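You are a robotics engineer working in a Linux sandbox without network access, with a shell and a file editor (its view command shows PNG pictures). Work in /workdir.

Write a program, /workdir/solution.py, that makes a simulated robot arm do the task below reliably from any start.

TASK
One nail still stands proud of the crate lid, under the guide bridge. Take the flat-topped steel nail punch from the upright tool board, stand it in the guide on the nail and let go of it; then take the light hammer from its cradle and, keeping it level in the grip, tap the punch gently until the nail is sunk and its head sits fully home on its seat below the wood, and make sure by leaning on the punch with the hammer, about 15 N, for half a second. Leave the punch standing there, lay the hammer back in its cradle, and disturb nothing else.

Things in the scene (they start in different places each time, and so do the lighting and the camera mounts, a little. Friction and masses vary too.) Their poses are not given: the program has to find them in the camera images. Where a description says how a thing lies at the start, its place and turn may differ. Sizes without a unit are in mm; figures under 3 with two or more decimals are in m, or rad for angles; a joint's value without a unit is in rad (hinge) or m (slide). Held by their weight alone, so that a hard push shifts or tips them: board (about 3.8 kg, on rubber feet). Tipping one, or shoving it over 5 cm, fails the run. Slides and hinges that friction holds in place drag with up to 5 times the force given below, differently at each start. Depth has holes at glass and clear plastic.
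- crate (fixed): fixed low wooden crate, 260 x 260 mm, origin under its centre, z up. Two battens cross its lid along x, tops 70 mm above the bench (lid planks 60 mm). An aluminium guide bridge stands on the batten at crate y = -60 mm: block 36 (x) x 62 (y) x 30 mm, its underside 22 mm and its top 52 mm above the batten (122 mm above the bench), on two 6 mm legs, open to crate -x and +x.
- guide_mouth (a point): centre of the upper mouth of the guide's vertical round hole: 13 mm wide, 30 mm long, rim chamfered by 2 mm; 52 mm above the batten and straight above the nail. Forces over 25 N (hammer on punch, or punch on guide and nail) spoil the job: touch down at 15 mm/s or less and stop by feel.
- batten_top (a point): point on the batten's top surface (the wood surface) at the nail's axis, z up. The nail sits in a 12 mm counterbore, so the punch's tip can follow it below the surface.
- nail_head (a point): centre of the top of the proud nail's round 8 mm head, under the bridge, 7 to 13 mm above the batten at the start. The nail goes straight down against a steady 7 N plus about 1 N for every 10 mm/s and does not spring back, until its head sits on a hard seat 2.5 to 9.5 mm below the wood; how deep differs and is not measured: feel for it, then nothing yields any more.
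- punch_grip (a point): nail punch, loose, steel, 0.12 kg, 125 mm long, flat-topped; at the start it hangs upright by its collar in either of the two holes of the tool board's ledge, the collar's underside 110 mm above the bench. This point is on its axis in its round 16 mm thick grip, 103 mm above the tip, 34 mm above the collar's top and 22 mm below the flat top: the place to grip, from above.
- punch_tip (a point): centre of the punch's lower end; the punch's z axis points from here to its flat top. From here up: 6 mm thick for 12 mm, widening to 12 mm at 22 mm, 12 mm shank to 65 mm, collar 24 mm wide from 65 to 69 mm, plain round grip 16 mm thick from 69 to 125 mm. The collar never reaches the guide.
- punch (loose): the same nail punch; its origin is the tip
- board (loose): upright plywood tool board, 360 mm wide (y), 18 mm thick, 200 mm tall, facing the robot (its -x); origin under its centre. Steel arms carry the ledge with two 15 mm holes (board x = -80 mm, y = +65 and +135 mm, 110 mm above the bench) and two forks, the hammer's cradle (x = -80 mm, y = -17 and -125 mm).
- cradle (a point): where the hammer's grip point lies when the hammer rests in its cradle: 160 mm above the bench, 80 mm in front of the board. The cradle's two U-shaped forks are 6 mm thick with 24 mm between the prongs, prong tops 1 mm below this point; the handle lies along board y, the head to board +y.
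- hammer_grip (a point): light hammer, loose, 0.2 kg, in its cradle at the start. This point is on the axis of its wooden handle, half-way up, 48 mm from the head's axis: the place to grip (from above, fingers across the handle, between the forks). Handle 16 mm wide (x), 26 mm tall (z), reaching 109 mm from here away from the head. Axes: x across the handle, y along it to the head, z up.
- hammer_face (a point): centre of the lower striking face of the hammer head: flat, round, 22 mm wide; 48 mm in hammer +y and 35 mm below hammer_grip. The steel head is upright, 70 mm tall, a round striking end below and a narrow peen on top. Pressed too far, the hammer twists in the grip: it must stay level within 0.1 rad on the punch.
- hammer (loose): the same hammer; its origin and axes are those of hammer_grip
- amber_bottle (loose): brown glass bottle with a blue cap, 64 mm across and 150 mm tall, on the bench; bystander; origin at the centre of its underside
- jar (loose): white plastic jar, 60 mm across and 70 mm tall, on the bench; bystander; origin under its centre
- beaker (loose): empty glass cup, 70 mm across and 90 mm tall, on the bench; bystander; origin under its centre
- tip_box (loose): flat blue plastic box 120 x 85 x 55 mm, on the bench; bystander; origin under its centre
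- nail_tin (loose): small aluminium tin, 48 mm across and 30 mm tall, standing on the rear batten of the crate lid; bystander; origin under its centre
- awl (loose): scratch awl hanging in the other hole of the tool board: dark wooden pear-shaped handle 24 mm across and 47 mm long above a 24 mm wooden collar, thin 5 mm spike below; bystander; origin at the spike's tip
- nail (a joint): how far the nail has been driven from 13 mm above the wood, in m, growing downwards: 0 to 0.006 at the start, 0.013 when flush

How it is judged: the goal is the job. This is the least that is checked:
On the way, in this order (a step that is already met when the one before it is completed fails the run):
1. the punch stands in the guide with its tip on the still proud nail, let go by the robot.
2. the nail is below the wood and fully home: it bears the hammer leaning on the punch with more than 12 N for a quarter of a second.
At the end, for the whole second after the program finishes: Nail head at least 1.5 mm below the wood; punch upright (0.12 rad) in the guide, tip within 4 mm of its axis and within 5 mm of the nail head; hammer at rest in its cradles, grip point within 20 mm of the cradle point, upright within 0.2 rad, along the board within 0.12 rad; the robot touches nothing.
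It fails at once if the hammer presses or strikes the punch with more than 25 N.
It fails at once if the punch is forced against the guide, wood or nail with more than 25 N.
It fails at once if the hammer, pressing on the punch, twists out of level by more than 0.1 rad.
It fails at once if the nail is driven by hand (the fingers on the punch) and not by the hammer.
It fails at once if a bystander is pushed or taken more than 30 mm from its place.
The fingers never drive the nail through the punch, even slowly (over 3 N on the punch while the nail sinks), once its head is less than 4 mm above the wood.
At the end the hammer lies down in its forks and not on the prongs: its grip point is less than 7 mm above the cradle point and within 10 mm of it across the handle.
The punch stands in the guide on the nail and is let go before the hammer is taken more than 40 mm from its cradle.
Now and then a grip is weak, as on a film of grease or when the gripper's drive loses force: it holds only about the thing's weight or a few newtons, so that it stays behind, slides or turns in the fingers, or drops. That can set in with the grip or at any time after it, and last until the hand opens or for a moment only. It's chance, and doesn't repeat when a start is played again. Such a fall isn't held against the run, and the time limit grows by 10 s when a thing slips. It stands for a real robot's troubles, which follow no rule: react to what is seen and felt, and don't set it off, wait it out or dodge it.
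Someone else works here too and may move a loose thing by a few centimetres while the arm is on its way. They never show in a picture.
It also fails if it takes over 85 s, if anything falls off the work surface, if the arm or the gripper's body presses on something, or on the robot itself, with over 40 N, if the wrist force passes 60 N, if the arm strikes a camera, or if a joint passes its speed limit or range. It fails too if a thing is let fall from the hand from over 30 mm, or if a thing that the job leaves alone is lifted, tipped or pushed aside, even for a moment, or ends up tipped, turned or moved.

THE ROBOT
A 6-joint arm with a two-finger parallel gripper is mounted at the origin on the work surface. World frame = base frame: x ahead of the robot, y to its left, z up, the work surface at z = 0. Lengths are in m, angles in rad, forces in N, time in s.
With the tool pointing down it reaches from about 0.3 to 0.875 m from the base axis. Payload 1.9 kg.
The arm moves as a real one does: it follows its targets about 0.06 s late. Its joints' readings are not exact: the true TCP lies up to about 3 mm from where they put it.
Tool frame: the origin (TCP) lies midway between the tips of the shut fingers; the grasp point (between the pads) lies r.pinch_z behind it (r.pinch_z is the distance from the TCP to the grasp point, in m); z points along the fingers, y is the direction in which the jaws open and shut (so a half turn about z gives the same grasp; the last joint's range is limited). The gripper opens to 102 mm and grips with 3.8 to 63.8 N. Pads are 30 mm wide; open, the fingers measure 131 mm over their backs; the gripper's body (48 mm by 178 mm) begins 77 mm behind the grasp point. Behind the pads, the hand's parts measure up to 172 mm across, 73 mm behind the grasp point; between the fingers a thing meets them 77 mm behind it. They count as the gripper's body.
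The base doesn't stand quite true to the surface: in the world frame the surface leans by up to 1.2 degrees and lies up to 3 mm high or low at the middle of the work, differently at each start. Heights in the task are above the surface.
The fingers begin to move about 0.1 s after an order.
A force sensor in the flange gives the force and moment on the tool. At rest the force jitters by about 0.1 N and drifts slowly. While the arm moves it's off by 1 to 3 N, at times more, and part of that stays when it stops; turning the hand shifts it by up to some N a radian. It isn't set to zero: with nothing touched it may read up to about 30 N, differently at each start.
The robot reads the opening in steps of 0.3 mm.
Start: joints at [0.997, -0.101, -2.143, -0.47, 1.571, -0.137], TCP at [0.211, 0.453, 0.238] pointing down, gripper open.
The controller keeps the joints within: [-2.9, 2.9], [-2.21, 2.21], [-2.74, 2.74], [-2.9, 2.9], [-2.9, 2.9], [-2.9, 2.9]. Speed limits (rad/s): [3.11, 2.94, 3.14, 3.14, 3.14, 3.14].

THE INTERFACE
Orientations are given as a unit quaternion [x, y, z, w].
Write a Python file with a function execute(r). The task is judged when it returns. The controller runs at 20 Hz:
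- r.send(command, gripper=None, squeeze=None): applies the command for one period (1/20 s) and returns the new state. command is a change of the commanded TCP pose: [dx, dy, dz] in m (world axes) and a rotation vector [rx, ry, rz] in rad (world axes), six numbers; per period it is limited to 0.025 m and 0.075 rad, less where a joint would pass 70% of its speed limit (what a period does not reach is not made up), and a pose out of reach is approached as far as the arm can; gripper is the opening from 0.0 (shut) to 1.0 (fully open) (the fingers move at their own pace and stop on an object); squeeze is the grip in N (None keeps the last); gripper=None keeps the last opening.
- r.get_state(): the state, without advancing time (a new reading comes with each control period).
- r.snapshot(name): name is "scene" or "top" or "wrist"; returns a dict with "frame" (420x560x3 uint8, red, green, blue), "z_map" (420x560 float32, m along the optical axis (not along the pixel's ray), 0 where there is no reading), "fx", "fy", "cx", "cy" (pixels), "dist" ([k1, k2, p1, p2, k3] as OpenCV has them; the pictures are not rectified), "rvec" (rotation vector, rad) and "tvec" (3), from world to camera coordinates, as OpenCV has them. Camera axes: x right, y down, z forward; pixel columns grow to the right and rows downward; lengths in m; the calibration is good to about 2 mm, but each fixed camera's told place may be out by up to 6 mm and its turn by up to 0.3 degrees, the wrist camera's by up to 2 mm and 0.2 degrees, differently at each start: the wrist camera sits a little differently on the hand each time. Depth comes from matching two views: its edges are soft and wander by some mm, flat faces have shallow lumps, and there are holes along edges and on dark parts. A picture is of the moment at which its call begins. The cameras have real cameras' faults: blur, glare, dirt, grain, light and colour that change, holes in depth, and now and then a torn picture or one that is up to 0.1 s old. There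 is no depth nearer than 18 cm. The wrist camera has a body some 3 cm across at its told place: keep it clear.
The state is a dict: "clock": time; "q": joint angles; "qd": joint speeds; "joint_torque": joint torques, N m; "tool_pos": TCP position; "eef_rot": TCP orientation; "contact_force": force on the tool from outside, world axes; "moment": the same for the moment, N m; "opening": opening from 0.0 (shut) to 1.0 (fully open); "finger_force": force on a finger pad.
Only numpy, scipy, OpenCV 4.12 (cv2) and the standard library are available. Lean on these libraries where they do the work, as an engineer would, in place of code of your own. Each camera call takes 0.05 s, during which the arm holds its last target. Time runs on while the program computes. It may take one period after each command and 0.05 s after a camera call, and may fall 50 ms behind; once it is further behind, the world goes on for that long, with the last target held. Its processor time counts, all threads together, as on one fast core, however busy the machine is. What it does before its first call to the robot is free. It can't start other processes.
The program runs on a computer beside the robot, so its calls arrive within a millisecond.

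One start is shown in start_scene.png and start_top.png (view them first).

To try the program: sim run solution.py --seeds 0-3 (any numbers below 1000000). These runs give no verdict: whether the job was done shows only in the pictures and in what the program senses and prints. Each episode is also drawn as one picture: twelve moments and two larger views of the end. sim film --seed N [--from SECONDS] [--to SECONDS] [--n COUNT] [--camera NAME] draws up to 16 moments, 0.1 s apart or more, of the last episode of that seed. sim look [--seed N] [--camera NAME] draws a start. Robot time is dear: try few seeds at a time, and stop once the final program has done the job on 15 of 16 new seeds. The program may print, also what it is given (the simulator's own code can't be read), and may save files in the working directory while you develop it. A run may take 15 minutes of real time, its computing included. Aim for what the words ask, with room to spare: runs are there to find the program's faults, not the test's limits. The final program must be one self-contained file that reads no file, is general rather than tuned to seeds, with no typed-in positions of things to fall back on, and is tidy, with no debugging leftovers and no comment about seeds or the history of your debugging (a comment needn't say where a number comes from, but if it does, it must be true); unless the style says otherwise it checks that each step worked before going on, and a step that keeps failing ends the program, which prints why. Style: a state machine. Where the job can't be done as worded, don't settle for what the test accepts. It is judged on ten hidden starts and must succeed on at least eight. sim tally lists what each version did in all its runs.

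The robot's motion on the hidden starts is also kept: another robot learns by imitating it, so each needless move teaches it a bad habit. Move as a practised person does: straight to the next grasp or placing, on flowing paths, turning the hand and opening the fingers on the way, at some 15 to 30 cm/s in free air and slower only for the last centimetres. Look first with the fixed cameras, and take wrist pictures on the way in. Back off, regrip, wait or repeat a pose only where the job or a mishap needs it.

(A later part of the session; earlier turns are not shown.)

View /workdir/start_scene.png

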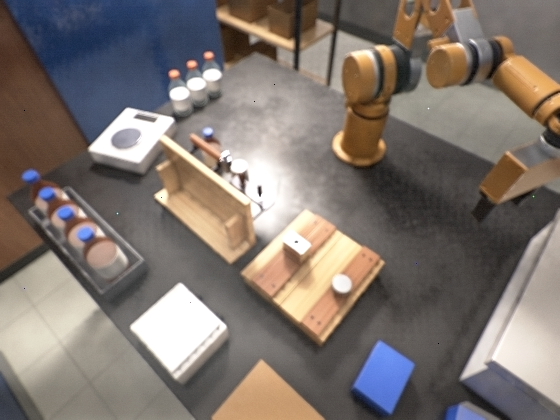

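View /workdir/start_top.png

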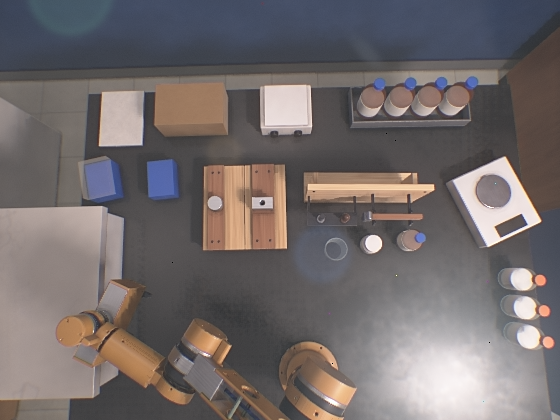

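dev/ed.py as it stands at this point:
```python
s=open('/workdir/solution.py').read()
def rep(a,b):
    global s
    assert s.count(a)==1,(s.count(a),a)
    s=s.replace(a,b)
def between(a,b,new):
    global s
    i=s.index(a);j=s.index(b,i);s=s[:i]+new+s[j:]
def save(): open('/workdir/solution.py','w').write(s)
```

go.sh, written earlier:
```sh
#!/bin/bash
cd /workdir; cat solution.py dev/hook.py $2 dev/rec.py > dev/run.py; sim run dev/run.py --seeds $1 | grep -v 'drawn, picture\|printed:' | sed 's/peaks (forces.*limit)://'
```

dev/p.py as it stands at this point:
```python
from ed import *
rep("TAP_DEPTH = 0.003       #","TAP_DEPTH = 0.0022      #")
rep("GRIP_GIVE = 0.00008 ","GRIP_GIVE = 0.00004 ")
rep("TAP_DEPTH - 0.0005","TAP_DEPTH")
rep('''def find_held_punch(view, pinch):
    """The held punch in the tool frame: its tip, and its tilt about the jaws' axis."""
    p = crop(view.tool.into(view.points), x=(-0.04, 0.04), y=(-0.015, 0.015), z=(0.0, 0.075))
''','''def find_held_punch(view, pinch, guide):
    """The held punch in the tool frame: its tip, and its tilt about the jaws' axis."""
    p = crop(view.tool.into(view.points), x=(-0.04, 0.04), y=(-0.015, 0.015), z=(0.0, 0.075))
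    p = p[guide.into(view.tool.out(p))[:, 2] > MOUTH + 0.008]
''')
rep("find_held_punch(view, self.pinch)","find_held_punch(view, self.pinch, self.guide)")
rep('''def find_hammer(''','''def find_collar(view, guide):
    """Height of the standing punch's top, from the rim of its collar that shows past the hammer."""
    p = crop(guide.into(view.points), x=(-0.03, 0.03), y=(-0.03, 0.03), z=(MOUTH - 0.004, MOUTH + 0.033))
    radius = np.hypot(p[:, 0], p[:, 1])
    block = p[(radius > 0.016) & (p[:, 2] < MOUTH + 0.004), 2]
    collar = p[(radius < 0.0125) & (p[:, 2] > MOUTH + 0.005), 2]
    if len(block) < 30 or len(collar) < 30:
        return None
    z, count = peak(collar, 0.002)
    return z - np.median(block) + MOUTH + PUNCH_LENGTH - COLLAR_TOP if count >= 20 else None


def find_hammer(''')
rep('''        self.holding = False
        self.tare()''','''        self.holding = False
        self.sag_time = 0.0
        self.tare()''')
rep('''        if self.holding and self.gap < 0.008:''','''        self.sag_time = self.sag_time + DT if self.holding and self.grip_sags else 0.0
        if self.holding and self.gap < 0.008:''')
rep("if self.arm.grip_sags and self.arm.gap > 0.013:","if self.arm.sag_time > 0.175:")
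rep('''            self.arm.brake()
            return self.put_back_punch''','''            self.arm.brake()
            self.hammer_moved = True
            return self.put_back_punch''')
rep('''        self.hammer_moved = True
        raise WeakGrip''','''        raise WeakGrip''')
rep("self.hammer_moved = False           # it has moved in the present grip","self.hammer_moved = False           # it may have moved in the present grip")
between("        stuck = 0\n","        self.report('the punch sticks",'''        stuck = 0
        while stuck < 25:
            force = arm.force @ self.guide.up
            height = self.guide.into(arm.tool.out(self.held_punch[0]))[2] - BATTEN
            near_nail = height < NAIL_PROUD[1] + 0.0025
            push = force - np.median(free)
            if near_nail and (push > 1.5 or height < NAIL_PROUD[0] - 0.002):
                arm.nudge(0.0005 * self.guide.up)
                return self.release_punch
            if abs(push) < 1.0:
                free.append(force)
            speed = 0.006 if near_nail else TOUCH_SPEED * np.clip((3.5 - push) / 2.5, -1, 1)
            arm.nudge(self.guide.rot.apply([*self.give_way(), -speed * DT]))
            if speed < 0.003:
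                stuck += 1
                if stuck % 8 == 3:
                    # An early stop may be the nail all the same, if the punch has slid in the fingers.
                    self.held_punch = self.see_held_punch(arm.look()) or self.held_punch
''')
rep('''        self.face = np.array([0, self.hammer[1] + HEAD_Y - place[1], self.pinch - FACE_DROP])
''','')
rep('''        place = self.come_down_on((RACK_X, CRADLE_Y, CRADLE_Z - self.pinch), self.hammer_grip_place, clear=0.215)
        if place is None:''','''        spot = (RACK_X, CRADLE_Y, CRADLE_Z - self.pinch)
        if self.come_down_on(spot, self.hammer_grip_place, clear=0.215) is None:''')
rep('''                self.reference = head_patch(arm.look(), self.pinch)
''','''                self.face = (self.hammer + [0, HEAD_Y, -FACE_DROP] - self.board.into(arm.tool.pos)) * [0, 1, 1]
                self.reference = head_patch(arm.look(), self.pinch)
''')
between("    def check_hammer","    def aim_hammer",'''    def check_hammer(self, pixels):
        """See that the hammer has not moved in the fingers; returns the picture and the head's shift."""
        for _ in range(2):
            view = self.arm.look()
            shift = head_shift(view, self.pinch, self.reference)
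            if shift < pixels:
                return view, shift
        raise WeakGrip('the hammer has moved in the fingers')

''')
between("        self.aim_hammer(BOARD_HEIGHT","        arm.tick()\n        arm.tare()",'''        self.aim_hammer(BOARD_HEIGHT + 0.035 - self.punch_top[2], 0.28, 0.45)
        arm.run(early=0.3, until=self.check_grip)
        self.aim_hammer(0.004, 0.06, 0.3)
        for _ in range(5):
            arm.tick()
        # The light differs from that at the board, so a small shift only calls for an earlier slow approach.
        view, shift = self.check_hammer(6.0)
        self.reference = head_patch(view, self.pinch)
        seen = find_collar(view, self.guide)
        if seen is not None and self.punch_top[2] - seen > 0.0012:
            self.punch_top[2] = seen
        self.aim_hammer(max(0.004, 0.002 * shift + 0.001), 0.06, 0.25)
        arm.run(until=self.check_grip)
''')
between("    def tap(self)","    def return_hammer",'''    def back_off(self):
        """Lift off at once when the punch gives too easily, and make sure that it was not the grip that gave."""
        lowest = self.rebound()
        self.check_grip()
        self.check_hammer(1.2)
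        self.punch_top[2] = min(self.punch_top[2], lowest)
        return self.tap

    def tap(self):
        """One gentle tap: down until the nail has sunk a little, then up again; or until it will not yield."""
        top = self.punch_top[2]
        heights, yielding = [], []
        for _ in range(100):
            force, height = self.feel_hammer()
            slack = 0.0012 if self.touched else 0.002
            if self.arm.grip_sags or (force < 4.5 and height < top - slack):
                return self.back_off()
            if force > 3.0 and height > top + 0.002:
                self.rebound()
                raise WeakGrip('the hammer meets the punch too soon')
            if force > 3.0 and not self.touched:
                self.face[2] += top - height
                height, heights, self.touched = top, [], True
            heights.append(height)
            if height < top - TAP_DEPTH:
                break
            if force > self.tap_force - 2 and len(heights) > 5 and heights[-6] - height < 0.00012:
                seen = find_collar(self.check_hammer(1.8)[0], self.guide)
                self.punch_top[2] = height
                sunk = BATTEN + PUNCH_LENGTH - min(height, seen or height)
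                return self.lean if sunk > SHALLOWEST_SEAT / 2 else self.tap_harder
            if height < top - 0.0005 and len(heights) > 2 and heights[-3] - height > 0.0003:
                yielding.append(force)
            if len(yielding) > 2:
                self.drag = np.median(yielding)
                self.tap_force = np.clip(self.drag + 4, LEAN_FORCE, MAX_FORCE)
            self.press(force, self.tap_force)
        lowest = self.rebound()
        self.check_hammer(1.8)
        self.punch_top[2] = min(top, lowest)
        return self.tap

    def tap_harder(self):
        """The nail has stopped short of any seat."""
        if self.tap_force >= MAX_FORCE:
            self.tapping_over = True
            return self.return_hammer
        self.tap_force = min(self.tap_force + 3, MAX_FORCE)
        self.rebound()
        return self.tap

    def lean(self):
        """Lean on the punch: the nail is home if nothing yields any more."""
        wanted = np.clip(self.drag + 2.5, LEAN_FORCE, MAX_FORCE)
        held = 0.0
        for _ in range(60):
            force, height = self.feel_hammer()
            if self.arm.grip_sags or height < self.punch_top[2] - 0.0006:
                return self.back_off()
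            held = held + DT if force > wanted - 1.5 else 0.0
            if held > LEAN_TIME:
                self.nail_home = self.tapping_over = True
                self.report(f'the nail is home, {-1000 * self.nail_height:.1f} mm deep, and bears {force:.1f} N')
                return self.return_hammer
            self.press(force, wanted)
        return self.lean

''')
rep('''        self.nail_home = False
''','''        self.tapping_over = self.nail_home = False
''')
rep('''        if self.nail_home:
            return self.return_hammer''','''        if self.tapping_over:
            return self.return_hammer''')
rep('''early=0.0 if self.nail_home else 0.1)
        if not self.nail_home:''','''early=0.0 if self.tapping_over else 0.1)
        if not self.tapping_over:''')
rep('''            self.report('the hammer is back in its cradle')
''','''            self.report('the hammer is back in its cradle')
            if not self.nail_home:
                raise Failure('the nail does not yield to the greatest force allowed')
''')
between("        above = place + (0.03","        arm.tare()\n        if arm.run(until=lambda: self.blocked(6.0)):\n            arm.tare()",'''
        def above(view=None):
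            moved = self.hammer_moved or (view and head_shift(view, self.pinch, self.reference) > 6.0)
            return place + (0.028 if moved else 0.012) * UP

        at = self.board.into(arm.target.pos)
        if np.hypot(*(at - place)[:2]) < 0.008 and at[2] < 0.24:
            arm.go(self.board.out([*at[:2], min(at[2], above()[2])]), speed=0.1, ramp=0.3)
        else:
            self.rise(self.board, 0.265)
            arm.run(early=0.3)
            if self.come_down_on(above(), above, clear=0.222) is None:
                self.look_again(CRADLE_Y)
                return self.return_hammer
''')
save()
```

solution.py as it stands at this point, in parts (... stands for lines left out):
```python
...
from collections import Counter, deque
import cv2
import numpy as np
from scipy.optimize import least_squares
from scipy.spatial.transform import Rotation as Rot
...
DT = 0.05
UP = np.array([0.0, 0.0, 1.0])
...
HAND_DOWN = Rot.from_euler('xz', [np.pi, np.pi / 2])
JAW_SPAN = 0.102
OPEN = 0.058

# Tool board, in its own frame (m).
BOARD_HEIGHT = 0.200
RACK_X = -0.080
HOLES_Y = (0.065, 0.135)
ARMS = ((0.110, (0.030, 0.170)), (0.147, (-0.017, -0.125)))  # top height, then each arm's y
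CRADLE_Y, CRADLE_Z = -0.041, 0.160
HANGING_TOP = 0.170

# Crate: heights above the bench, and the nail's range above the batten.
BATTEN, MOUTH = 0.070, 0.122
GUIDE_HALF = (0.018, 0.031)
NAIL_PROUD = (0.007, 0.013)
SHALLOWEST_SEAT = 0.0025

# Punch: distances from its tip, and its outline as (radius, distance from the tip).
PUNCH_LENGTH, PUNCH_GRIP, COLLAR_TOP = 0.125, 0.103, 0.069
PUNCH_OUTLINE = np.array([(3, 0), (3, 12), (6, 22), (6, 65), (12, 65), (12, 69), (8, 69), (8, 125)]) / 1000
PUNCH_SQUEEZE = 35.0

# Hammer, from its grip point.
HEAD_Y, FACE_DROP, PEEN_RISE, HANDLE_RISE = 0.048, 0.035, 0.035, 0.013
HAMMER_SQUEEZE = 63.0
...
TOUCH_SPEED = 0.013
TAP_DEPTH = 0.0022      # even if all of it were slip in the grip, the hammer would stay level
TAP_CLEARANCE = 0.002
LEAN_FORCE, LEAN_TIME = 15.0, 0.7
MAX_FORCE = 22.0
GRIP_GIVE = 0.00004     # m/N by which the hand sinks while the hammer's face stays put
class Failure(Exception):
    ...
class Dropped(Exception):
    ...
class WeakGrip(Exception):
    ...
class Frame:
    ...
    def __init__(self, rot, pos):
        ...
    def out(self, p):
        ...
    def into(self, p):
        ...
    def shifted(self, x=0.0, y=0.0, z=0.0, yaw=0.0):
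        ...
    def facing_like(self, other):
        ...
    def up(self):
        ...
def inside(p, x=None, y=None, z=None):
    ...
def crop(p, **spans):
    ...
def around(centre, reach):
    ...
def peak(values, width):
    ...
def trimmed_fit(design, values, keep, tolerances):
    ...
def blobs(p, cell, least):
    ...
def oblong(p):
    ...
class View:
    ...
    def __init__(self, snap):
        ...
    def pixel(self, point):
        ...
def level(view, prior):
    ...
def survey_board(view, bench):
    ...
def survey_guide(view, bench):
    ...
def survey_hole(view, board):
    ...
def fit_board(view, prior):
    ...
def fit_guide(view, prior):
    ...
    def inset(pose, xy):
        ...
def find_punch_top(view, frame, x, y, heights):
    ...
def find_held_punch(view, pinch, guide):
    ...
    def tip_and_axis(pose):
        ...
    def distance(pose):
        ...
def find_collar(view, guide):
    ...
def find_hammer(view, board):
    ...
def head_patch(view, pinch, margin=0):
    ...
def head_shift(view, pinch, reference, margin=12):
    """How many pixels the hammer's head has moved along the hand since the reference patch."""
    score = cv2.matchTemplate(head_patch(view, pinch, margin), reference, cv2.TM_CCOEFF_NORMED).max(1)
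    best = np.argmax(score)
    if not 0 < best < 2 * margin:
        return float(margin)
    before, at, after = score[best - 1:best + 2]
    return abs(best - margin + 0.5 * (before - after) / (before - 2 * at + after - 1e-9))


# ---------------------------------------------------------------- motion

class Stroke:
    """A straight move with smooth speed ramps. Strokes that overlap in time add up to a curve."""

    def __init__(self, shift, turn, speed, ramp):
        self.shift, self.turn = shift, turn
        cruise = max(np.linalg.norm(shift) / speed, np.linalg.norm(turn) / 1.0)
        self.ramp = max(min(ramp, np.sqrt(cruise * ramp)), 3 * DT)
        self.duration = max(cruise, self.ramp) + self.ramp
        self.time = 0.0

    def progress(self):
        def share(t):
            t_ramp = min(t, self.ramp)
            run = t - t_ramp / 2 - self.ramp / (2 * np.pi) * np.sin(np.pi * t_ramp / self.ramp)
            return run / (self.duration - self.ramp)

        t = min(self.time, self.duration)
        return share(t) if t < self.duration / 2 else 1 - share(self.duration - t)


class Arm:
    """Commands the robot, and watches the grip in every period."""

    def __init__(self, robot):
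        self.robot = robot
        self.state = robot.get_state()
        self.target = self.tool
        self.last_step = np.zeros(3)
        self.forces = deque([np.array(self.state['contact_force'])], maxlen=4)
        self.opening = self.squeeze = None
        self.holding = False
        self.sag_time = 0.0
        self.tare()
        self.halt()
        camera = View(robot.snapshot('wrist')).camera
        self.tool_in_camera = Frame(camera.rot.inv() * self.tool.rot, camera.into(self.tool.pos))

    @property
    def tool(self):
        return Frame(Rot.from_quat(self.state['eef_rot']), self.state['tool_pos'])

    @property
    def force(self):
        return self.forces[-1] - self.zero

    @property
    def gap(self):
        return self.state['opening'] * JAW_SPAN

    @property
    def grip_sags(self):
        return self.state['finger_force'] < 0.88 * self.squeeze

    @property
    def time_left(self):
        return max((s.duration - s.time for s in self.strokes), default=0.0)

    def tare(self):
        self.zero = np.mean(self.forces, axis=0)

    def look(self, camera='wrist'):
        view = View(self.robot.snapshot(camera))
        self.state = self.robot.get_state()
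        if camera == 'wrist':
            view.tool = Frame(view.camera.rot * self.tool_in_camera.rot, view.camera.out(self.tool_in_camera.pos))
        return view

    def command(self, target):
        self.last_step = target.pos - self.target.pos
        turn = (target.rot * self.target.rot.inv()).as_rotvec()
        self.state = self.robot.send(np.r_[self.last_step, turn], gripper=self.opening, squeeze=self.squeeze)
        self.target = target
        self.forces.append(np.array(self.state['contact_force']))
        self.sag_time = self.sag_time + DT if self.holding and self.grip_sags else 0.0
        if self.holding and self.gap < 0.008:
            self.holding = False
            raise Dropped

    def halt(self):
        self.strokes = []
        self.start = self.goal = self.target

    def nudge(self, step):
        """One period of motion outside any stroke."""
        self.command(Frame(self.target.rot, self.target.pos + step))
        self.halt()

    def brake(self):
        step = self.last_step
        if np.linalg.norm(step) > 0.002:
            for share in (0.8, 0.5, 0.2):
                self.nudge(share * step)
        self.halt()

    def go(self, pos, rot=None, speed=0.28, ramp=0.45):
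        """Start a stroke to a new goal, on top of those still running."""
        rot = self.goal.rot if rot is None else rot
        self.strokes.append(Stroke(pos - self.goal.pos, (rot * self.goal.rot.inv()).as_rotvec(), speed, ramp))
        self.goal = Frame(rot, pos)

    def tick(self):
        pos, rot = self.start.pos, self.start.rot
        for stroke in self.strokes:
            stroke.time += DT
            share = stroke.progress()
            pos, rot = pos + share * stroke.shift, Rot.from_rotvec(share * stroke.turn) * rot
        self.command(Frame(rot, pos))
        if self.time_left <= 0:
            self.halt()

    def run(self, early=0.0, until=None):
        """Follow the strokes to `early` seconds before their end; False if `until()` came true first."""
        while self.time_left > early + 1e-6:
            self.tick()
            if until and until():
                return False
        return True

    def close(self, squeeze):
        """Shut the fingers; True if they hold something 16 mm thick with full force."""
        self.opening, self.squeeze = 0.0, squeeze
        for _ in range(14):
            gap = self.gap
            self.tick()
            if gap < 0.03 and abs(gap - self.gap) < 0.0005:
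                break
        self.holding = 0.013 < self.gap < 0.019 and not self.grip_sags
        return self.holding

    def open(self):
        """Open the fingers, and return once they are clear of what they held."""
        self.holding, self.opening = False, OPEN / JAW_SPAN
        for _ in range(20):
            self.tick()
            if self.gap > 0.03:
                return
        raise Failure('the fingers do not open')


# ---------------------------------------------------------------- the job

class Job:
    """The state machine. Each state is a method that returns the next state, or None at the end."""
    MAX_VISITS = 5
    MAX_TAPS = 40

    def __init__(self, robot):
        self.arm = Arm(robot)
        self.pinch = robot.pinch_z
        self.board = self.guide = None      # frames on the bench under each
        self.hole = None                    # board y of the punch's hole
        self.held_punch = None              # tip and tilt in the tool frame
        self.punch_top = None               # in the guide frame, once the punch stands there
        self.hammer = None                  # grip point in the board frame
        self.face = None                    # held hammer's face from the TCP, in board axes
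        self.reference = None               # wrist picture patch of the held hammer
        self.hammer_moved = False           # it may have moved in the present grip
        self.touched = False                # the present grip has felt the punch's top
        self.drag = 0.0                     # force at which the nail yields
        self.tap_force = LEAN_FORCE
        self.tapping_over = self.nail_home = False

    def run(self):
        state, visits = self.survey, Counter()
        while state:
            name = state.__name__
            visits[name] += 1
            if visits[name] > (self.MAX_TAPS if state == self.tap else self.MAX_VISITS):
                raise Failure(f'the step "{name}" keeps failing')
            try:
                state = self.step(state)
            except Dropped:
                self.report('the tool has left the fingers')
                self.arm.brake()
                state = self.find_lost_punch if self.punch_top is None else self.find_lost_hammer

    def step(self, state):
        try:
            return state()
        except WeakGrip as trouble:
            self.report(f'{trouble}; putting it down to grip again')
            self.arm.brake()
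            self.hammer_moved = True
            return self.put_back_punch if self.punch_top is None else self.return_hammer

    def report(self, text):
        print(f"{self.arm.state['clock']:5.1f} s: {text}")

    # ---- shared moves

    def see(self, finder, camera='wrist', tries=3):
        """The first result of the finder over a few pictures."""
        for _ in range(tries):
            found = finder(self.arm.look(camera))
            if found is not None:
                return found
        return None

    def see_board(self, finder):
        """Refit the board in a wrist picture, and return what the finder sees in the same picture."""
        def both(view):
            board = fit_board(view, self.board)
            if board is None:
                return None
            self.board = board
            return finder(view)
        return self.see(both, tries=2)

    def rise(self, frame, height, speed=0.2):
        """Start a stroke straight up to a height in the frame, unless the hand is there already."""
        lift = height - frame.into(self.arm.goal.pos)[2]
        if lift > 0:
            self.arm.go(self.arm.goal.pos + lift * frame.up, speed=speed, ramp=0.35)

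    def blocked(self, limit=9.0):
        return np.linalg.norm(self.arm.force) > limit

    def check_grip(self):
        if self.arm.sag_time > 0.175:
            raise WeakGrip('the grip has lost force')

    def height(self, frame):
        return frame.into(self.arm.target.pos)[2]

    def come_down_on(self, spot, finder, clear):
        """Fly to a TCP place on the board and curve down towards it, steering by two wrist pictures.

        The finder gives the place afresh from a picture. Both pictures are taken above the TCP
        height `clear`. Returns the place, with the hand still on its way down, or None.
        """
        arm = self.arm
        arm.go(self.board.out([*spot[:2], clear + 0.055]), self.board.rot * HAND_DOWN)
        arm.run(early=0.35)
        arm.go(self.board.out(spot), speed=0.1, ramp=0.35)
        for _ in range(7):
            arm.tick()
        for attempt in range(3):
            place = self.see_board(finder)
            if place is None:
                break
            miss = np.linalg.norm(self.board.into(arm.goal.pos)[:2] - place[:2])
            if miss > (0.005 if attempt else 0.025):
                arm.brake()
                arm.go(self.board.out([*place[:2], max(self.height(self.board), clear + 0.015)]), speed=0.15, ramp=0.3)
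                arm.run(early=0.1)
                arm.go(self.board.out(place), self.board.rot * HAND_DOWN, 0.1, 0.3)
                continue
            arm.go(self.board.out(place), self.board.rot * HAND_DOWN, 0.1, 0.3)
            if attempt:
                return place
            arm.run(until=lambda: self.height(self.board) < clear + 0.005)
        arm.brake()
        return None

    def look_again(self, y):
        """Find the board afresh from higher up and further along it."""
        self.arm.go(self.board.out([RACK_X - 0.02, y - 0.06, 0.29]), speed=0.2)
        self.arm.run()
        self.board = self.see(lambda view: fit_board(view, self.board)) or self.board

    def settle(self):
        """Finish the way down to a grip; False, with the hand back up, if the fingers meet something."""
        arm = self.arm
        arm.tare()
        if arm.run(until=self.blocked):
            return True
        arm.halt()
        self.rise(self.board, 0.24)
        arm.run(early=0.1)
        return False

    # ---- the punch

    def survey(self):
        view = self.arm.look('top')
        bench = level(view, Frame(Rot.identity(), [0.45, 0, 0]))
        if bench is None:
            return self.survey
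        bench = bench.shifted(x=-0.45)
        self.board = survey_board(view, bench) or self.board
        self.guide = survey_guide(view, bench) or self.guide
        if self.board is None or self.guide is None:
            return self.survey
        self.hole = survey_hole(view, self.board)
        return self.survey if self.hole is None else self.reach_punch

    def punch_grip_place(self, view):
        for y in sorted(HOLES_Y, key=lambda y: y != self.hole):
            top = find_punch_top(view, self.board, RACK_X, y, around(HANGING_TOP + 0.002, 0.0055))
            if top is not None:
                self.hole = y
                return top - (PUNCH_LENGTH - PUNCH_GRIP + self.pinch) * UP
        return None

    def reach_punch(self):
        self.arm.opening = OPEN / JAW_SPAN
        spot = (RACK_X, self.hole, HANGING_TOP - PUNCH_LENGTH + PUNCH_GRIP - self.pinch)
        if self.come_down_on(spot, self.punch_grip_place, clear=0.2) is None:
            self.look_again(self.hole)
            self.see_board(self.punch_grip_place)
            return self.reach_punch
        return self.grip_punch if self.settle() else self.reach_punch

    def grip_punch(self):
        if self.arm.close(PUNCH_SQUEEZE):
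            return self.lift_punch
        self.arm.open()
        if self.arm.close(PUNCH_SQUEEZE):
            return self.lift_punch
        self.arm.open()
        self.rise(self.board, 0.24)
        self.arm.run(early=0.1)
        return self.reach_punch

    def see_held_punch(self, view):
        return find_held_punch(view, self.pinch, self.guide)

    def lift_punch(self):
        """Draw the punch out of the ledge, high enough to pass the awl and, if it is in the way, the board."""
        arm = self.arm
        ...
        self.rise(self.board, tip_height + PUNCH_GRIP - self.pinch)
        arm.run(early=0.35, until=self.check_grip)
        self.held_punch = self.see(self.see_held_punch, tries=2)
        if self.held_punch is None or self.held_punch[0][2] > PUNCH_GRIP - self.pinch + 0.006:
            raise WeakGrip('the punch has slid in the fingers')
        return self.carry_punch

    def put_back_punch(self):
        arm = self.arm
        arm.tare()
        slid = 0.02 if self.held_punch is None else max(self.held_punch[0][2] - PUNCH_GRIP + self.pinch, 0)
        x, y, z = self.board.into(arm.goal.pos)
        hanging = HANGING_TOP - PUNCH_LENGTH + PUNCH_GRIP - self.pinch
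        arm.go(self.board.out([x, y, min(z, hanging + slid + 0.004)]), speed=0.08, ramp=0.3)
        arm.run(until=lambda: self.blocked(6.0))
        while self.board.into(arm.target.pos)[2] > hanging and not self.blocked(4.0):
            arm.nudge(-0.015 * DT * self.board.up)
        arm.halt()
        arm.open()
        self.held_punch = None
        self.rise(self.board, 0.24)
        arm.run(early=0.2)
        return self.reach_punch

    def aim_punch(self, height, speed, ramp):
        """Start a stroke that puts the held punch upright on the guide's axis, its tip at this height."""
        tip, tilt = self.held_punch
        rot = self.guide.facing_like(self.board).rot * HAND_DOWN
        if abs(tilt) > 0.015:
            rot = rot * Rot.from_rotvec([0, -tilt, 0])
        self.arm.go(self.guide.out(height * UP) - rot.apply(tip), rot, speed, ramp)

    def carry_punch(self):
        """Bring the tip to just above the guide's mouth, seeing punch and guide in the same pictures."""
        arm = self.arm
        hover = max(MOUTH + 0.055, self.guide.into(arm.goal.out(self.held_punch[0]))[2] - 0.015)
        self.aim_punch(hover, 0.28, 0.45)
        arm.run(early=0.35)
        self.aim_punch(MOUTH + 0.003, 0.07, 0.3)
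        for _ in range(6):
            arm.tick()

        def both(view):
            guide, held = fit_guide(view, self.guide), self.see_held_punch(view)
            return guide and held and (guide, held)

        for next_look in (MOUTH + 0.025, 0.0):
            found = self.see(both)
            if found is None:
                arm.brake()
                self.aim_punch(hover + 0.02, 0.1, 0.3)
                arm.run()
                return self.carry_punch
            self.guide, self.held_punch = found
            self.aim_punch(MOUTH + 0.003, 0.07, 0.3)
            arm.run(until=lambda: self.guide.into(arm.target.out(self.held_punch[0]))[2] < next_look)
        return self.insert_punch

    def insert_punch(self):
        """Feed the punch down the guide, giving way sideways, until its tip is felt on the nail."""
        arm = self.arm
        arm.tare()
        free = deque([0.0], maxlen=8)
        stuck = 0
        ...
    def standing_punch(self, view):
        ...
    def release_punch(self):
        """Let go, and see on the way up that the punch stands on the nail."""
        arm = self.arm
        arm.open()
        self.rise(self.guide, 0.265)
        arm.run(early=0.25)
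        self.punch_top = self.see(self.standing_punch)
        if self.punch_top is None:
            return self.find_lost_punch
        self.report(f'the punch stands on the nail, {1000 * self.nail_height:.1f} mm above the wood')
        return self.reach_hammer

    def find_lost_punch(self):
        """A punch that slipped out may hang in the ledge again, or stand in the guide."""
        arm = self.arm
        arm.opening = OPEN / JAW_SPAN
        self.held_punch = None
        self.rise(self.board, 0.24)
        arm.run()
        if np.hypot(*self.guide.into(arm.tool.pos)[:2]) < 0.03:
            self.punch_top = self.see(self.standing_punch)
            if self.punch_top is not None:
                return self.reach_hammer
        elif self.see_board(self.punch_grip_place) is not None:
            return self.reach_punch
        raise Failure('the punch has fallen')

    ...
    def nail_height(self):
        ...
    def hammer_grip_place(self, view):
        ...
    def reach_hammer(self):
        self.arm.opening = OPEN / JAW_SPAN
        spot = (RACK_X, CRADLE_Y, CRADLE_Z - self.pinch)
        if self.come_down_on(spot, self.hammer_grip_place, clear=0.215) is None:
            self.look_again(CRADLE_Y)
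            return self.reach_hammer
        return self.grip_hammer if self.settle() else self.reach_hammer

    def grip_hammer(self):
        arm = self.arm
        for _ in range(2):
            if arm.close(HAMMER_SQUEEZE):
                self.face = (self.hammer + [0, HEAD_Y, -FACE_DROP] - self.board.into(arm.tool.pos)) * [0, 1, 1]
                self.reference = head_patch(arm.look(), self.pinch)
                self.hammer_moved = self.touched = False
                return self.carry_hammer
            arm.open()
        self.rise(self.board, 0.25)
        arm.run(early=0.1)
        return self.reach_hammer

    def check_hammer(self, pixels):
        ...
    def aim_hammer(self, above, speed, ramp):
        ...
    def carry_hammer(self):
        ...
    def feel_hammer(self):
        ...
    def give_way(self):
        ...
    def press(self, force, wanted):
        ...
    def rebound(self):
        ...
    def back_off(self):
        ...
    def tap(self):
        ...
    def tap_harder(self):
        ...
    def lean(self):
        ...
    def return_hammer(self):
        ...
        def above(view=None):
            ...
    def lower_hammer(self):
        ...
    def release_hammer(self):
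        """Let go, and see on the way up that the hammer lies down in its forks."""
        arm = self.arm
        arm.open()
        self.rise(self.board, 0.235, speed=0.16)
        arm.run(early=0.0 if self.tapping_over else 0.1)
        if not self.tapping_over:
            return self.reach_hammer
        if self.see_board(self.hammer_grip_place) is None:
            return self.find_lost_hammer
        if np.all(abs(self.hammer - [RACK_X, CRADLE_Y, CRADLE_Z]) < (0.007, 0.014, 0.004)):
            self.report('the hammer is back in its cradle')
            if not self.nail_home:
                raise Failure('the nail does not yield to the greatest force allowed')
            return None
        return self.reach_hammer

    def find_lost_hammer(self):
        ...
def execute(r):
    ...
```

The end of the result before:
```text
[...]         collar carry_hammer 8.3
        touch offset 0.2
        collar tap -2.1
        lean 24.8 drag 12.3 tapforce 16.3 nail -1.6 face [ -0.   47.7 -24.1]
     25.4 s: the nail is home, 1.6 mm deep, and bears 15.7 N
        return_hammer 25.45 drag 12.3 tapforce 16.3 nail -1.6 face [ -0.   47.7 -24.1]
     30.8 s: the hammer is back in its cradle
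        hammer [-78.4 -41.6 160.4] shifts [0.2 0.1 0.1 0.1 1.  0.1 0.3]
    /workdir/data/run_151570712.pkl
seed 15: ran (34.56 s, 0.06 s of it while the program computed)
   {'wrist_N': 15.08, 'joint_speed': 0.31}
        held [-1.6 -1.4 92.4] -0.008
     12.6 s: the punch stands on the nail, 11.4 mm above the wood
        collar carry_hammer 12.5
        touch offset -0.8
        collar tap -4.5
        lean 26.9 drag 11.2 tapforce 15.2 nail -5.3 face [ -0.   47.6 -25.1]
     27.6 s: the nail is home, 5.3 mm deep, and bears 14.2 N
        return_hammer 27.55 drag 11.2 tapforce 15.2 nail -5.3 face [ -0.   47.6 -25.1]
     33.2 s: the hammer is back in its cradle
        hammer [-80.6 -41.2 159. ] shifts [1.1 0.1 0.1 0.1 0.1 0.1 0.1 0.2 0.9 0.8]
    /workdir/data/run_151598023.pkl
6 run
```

```bash
cd /workdir; cat > dev/p.py <<'E'
from ed import *
rep("sunk > SHALLOWEST_SEAT / 2 else","sunk > SHALLOWEST_SEAT - DEPTH_DOUBT else")
rep("SHALLOWEST_SEAT = 0.0025\n","SHALLOWEST_SEAT = 0.0025\nDEPTH_DOUBT = 0.002     # allowance on the nail's depth as felt and seen\n")
rep('''        bench = level(view, Frame(Rot.identity(), [0.45, 0, 0]))
        if bench is None:
            return self.survey
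        bench = bench.shifted(x=-0.45)
''','''        bench = level(view, Frame(Rot.identity(), np.zeros(3)))
        if bench is None:
            return self.survey
''')
rep('''        arm.go(self.board.out([*spot[:2], clear + 0.055]), self.board.rot * HAND_DOWN)
        arm.run(early=0.35)
        arm.go(self.board.out(spot), speed=0.1, ramp=0.35)
        for _ in range(7):
            arm.tick()
''','''        if np.hypot(*(self.board.into(arm.goal.pos) - spot)[:2]) > 0.02:
            arm.go(self.board.out([*spot[:2], clear + 0.055]), self.board.rot * HAND_DOWN)
            arm.run(early=0.35)
            arm.go(self.board.out(spot), speed=0.1, ramp=0.35)
            arm.follow(0.35)
        else:
            self.rise(self.board, clear + 0.025)
            arm.run(early=0.1)
''')
rep('''        for _ in range(6):
            arm.tick()
''','''        arm.follow(0.3)
''')
rep('''        for _ in range(5):
            arm.tick()
''','''        arm.follow(0.25)
''')
rep('''    def close(self''','''    def follow(self, seconds):
        for _ in range(round(seconds / DT)):
            self.tick()

    def close(self''')
rep('''        if arm.run(until=self.blocked):
            return True
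        arm.halt()
        self.rise(self.board, 0.24)
        arm.run(early=0.1)
        return False
''','''        if arm.run(until=self.blocked):
            return True
        arm.halt()
        return False
''')
rep("False, with the hand back up, if the fingers","False if the fingers")
between("    def grip_punch","    def see_held_punch",'''    def grip_punch(self):
        return self.lift_punch if self.grip(PUNCH_SQUEEZE) else self.reach_punch

''')
rep('''    # ---- the punch
''','''    def grip(self, squeeze):
        """Close on the tool, twice if need be; False, with the fingers open, if that gives no firm grip."""
        for _ in range(2):
            if self.arm.close(squeeze):
                return True
            self.arm.open()
        return False

    # ---- the punch
''')
between("    def grip_hammer","    def check_hammer",'''    def grip_hammer(self):
        if not self.grip(HAMMER_SQUEEZE):
            return self.reach_hammer
        self.face = (self.hammer + [0, HEAD_Y, -FACE_DROP] - self.board.into(self.arm.tool.pos)) * [0, 1, 1]
        self.reference = head_patch(self.arm.look(), self.pinch)
        self.hammer_moved = self.touched = False
        return self.carry_hammer

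''')
between("    def put_back_punch","    def aim_punch",'''    def put_back_punch(self):
        """Lower the punch until it hangs by its collar again, and open the fingers round its grip."""
        arm = self.arm
        arm.tare()
        x, y, z = self.board.into(arm.target.pos)
        hanging = self.board.out([x, y, HANGING_GRIP - self.pinch])
        arm.go(self.board.out([x, y, min(z, HANGING_GRIP - self.pinch + 0.03)]), speed=0.08, ramp=0.3)
        if arm.run(early=0.1, until=lambda: self.blocked(6.0)):
            arm.go(hanging, speed=0.025, ramp=0.15)
            arm.run(until=lambda: self.blocked(4.0))
        arm.halt()
        arm.open()
        arm.go(hanging, speed=0.06, ramp=0.2)
        return self.grip_punch if self.settle() else self.reach_punch

''')
rep("spot = (RACK_X, self.hole, HANGING_TOP - PUNCH_LENGTH + PUNCH_GRIP - self.pinch)","spot = (RACK_X, self.hole, HANGING_GRIP - self.pinch)")
rep("HANGING_TOP = 0.170\n","HANGING_TOP, HANGING_GRIP = 0.170, 0.148  # heights of the punch's top and grip point in the ledge\n")
rep('''        self.rise(self.board, 0.235, speed=0.16)
        arm.run(early=0.0 if self.tapping_over else 0.1)
        if not self.tapping_over:
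            return self.reach_hammer
''','''        if not self.tapping_over:
            return self.reach_hammer
        self.rise(self.board, 0.235, speed=0.16)
        arm.run()
''')
between("        at = self.board.into(arm.target.pos)\n        if np.hypot(*(at","            self.rise(self.board, 0.265)",'''        at = self.board.into(arm.target.pos)
        if np.hypot(*(at - place)[:2]) < 0.02 and at[2] < 0.24:
            between_prongs = at[2] < above()[2]
            arm.go(arm.target.pos if between_prongs else self.board.out(above()), speed=0.1, ramp=0.3)
        else:
''')
save()
E
python3 dev/p.py
cat > dev/inj.py <<'E'

import os
_n=0
while True:
    try: os.close(os.open('/workdir/data/case_%d'%_n,os.O_CREAT|os.O_EXCL));break
    except FileExistsError:_n+=1
CASE=open('/workdir/dev/cases').read().split()[_n]
print('CASE',CASE)
W={'on':False,'done':False,'taps':0,'b':set()}
_st2=Job.step
def _st3(self,state):
    n=state.__name__;W['job']=self
    if n=='tap':W['taps']+=1
    if CASE.startswith('board') and n in('reach_punch','reach_hammer','return_hammer') and n not in W['b']:
        W['b'].add(n);k=len(W['b']);sg=1 if CASE=='board+' else -1
        self.board=self.board.shifted(*(sg*np.array([(.02,.04),(-.04,.015),(.025,-.035)][k-1])),yaw=.05*sg)
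    if CASE=='wronghole' and n=='reach_punch' and not W['done']:W['done']=True;self.hole=round(.2-self.hole,3)
    if CASE in('slid','wronghole') and n=='insert_punch' and 'x' not in W:W['x']=1;self.held_punch[0][2]-=.012
    return _st2(self,state)
Job.step=_st3
def INJECT(rec,c,g,sq):
    j=W.get('job')
    if j and not W['done']:
        if CASE=='first' and TAG[0]=='tap':W['on']=True
        if CASE=='mid' and TAG[0]=='tap' and W['taps']==3 and j.arm.force[2]>10:W['on']=True
        if CASE=='few' and TAG[0]=='tap' and W['taps']==2:W['on']=True
        if CASE=='lean' and TAG[0]=='lean':W['on']=True
        if CASE=='putback' and TAG[0]=='lift_punch' and j.arm.time_left<.6:W['on']=True
    if W['on'] and g>0:W['on']=False;W['done']=True
    if W['on']:sq=22. if CASE=='few' else 3.8
    return c,g,sq
if CASE!='putback': Arm.grip_sags=property(lambda s:False)
E
rm -f data/case_*; echo first mid few board+ > dev/cases; dev/go.sh 16-19 dev/inj.py
```

```text
seed 16: ran (46.75 s, 0.05 s of it while the program computed)
   {'wrist_N': 16.31, 'joint_speed': 0.26}
    CASE first
        held [-1.1 -0.3 92.3] -0.001
     13.6 s: the punch stands on the nail, 9.4 mm above the wood
        collar carry_hammer 9.0
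     22.8 s: the hammer has moved in the fingers; putting it down to grip again
        return_hammer 22.75 drag 0.0 tapforce 15.0 nail 9.4 face [ -0.   47.6 -24.3]
        collar carry_hammer 9.1
        touch offset -0.0
        collar tap -1.8
        lean 38.4 drag 11.7 tapforce 15.7 nail -1.3 face [ -0.   47.5 -24.3]
     39.0 s: the nail is home, 1.3 mm deep, and bears 14.9 N
        return_hammer 39.05 drag 11.7 tapforce 15.7 nail -1.3 face [ -0.   47.5 -24.3]
     45.4 s: the hammer is back in its cradle
        hammer [-78.7 -41.1 160.1] shifts [5.8 3.5 3.5 1.3 0.3 0.1 0.1 0.4 6.1 6.3]
    /workdir/data/run_152843874.pkl
seed 17: ran (44.12 s, 0.07 s of it while the program computed)
   {'wrist_N': 15.24, 'joint_speed': 0.27}
    CASE mid
        held [ 0.1 -0.4 92.2] 0.009
     13.2 s: the punch stands on the nail, 7.2 mm above the wood
        collar carry_hammer 7.4
        touch offset -0.3
     22.6 s: the hammer has moved in the fingers; putting it down to grip again
        return_hammer 22.65 drag 12.3 tapforce 16.3 nail 1.9 face [ -0.   47.6 -24.5]
        collar carry_hammer 1.9
        touch offset -0.3
        collar tap -6.7
        lean 36.6 drag 12.3 tapforce 16.3 nail -6.6 face [ -0.   47.5 -24.5]
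     37.7 s: the nail is home, 6.6 mm deep, and bears 15.0 N
        return_hammer 37.7 drag 12.3 tapforce 16.3 nail -6.6 face [ -0.   47.5 -24.5]
     42.8 s: the hammer is back in its cradle
        hammer [-78.9 -40.8 159.6] shifts [ 0.3  0.1  0.1 10.9 11.1  0.3  0.3  0.1  0.1  0.4  0.2  0.2]
    /workdir/data/run_152847266.pkl
seed 18: ran (34.08 s, 0.08 s of it while the program computed)
   {'wrist_N': 13.86, 'joint_speed': 0.28}
    CASE board+
        board moved reach_punch [-17.1 -42.2   9. ]
        held [-1.4  0.2 92.1] 0.001
     13.1 s: the punch stands on the nail, 10.6 mm above the wood
        board moved reach_hammer [ 40.5 -17.2   0.7]
        collar carry_hammer 10.7
        touch offset -0.3
        collar tap -4.9
        lean 26.05 drag 9.3 tapforce 15.0 nail -4.9 face [ -0.   47.5 -24.6]
     26.8 s: the nail is home, 4.9 mm deep, and bears 15.4 N
        return_hammer 26.8 drag 9.3 tapforce 15.0 nail -4.9 face [ -0.   47.5 -24.6]
        board moved return_hammer [-22.8  35.8  -0.3]
     32.7 s: the hammer is back in its cradle
        hammer [-78.3 -41.1 159.9] shifts [5.1 0.  0.  0.  0.1 0.1 0.  4.2 3.8]
    /workdir/data/run_152721119.pkl
seed 19: ran (43.31 s, 0.06 s of it while the program computed)
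   {'wrist_N': 15.67, 'joint_speed': 0.32}
    CASE few
        held [-0.6 -0.9 92.8] 0.006
     13.7 s: the punch stands on the nail, 8.5 mm above the wood
        collar carry_hammer 9.7
        touch offset -1.1
     22.1 s: the hammer has moved in the fingers; putting it down to grip again
        return_hammer 22.1 drag 9.4 tapforce 15.0 nail 5.6 face [ -0.   47.6 -25.6]
        collar carry_hammer 6.6
        touch offset -1.1
        collar tap -2.2
        lean 36.0 drag 11.4 tapforce 15.4 nail -3.1 face [ -0.   47.8 -25.5]
     36.8 s: the nail is home, 3.1 mm deep, and bears 15.2 N
        return_hammer 36.8 drag 11.4 tapforce 15.4 nail -3.1 face [ -0.   47.8 -25.5]
     42.0 s: the hammer is back in its cradle
        hammer [-80.  -41.1 159. ] shifts [0.9 0.2 5.5 5.6 0.8 0.  0.1 0.  0.3 0.7 0.9]
    /workdir/data/run_152808970.pkl
4 run
```

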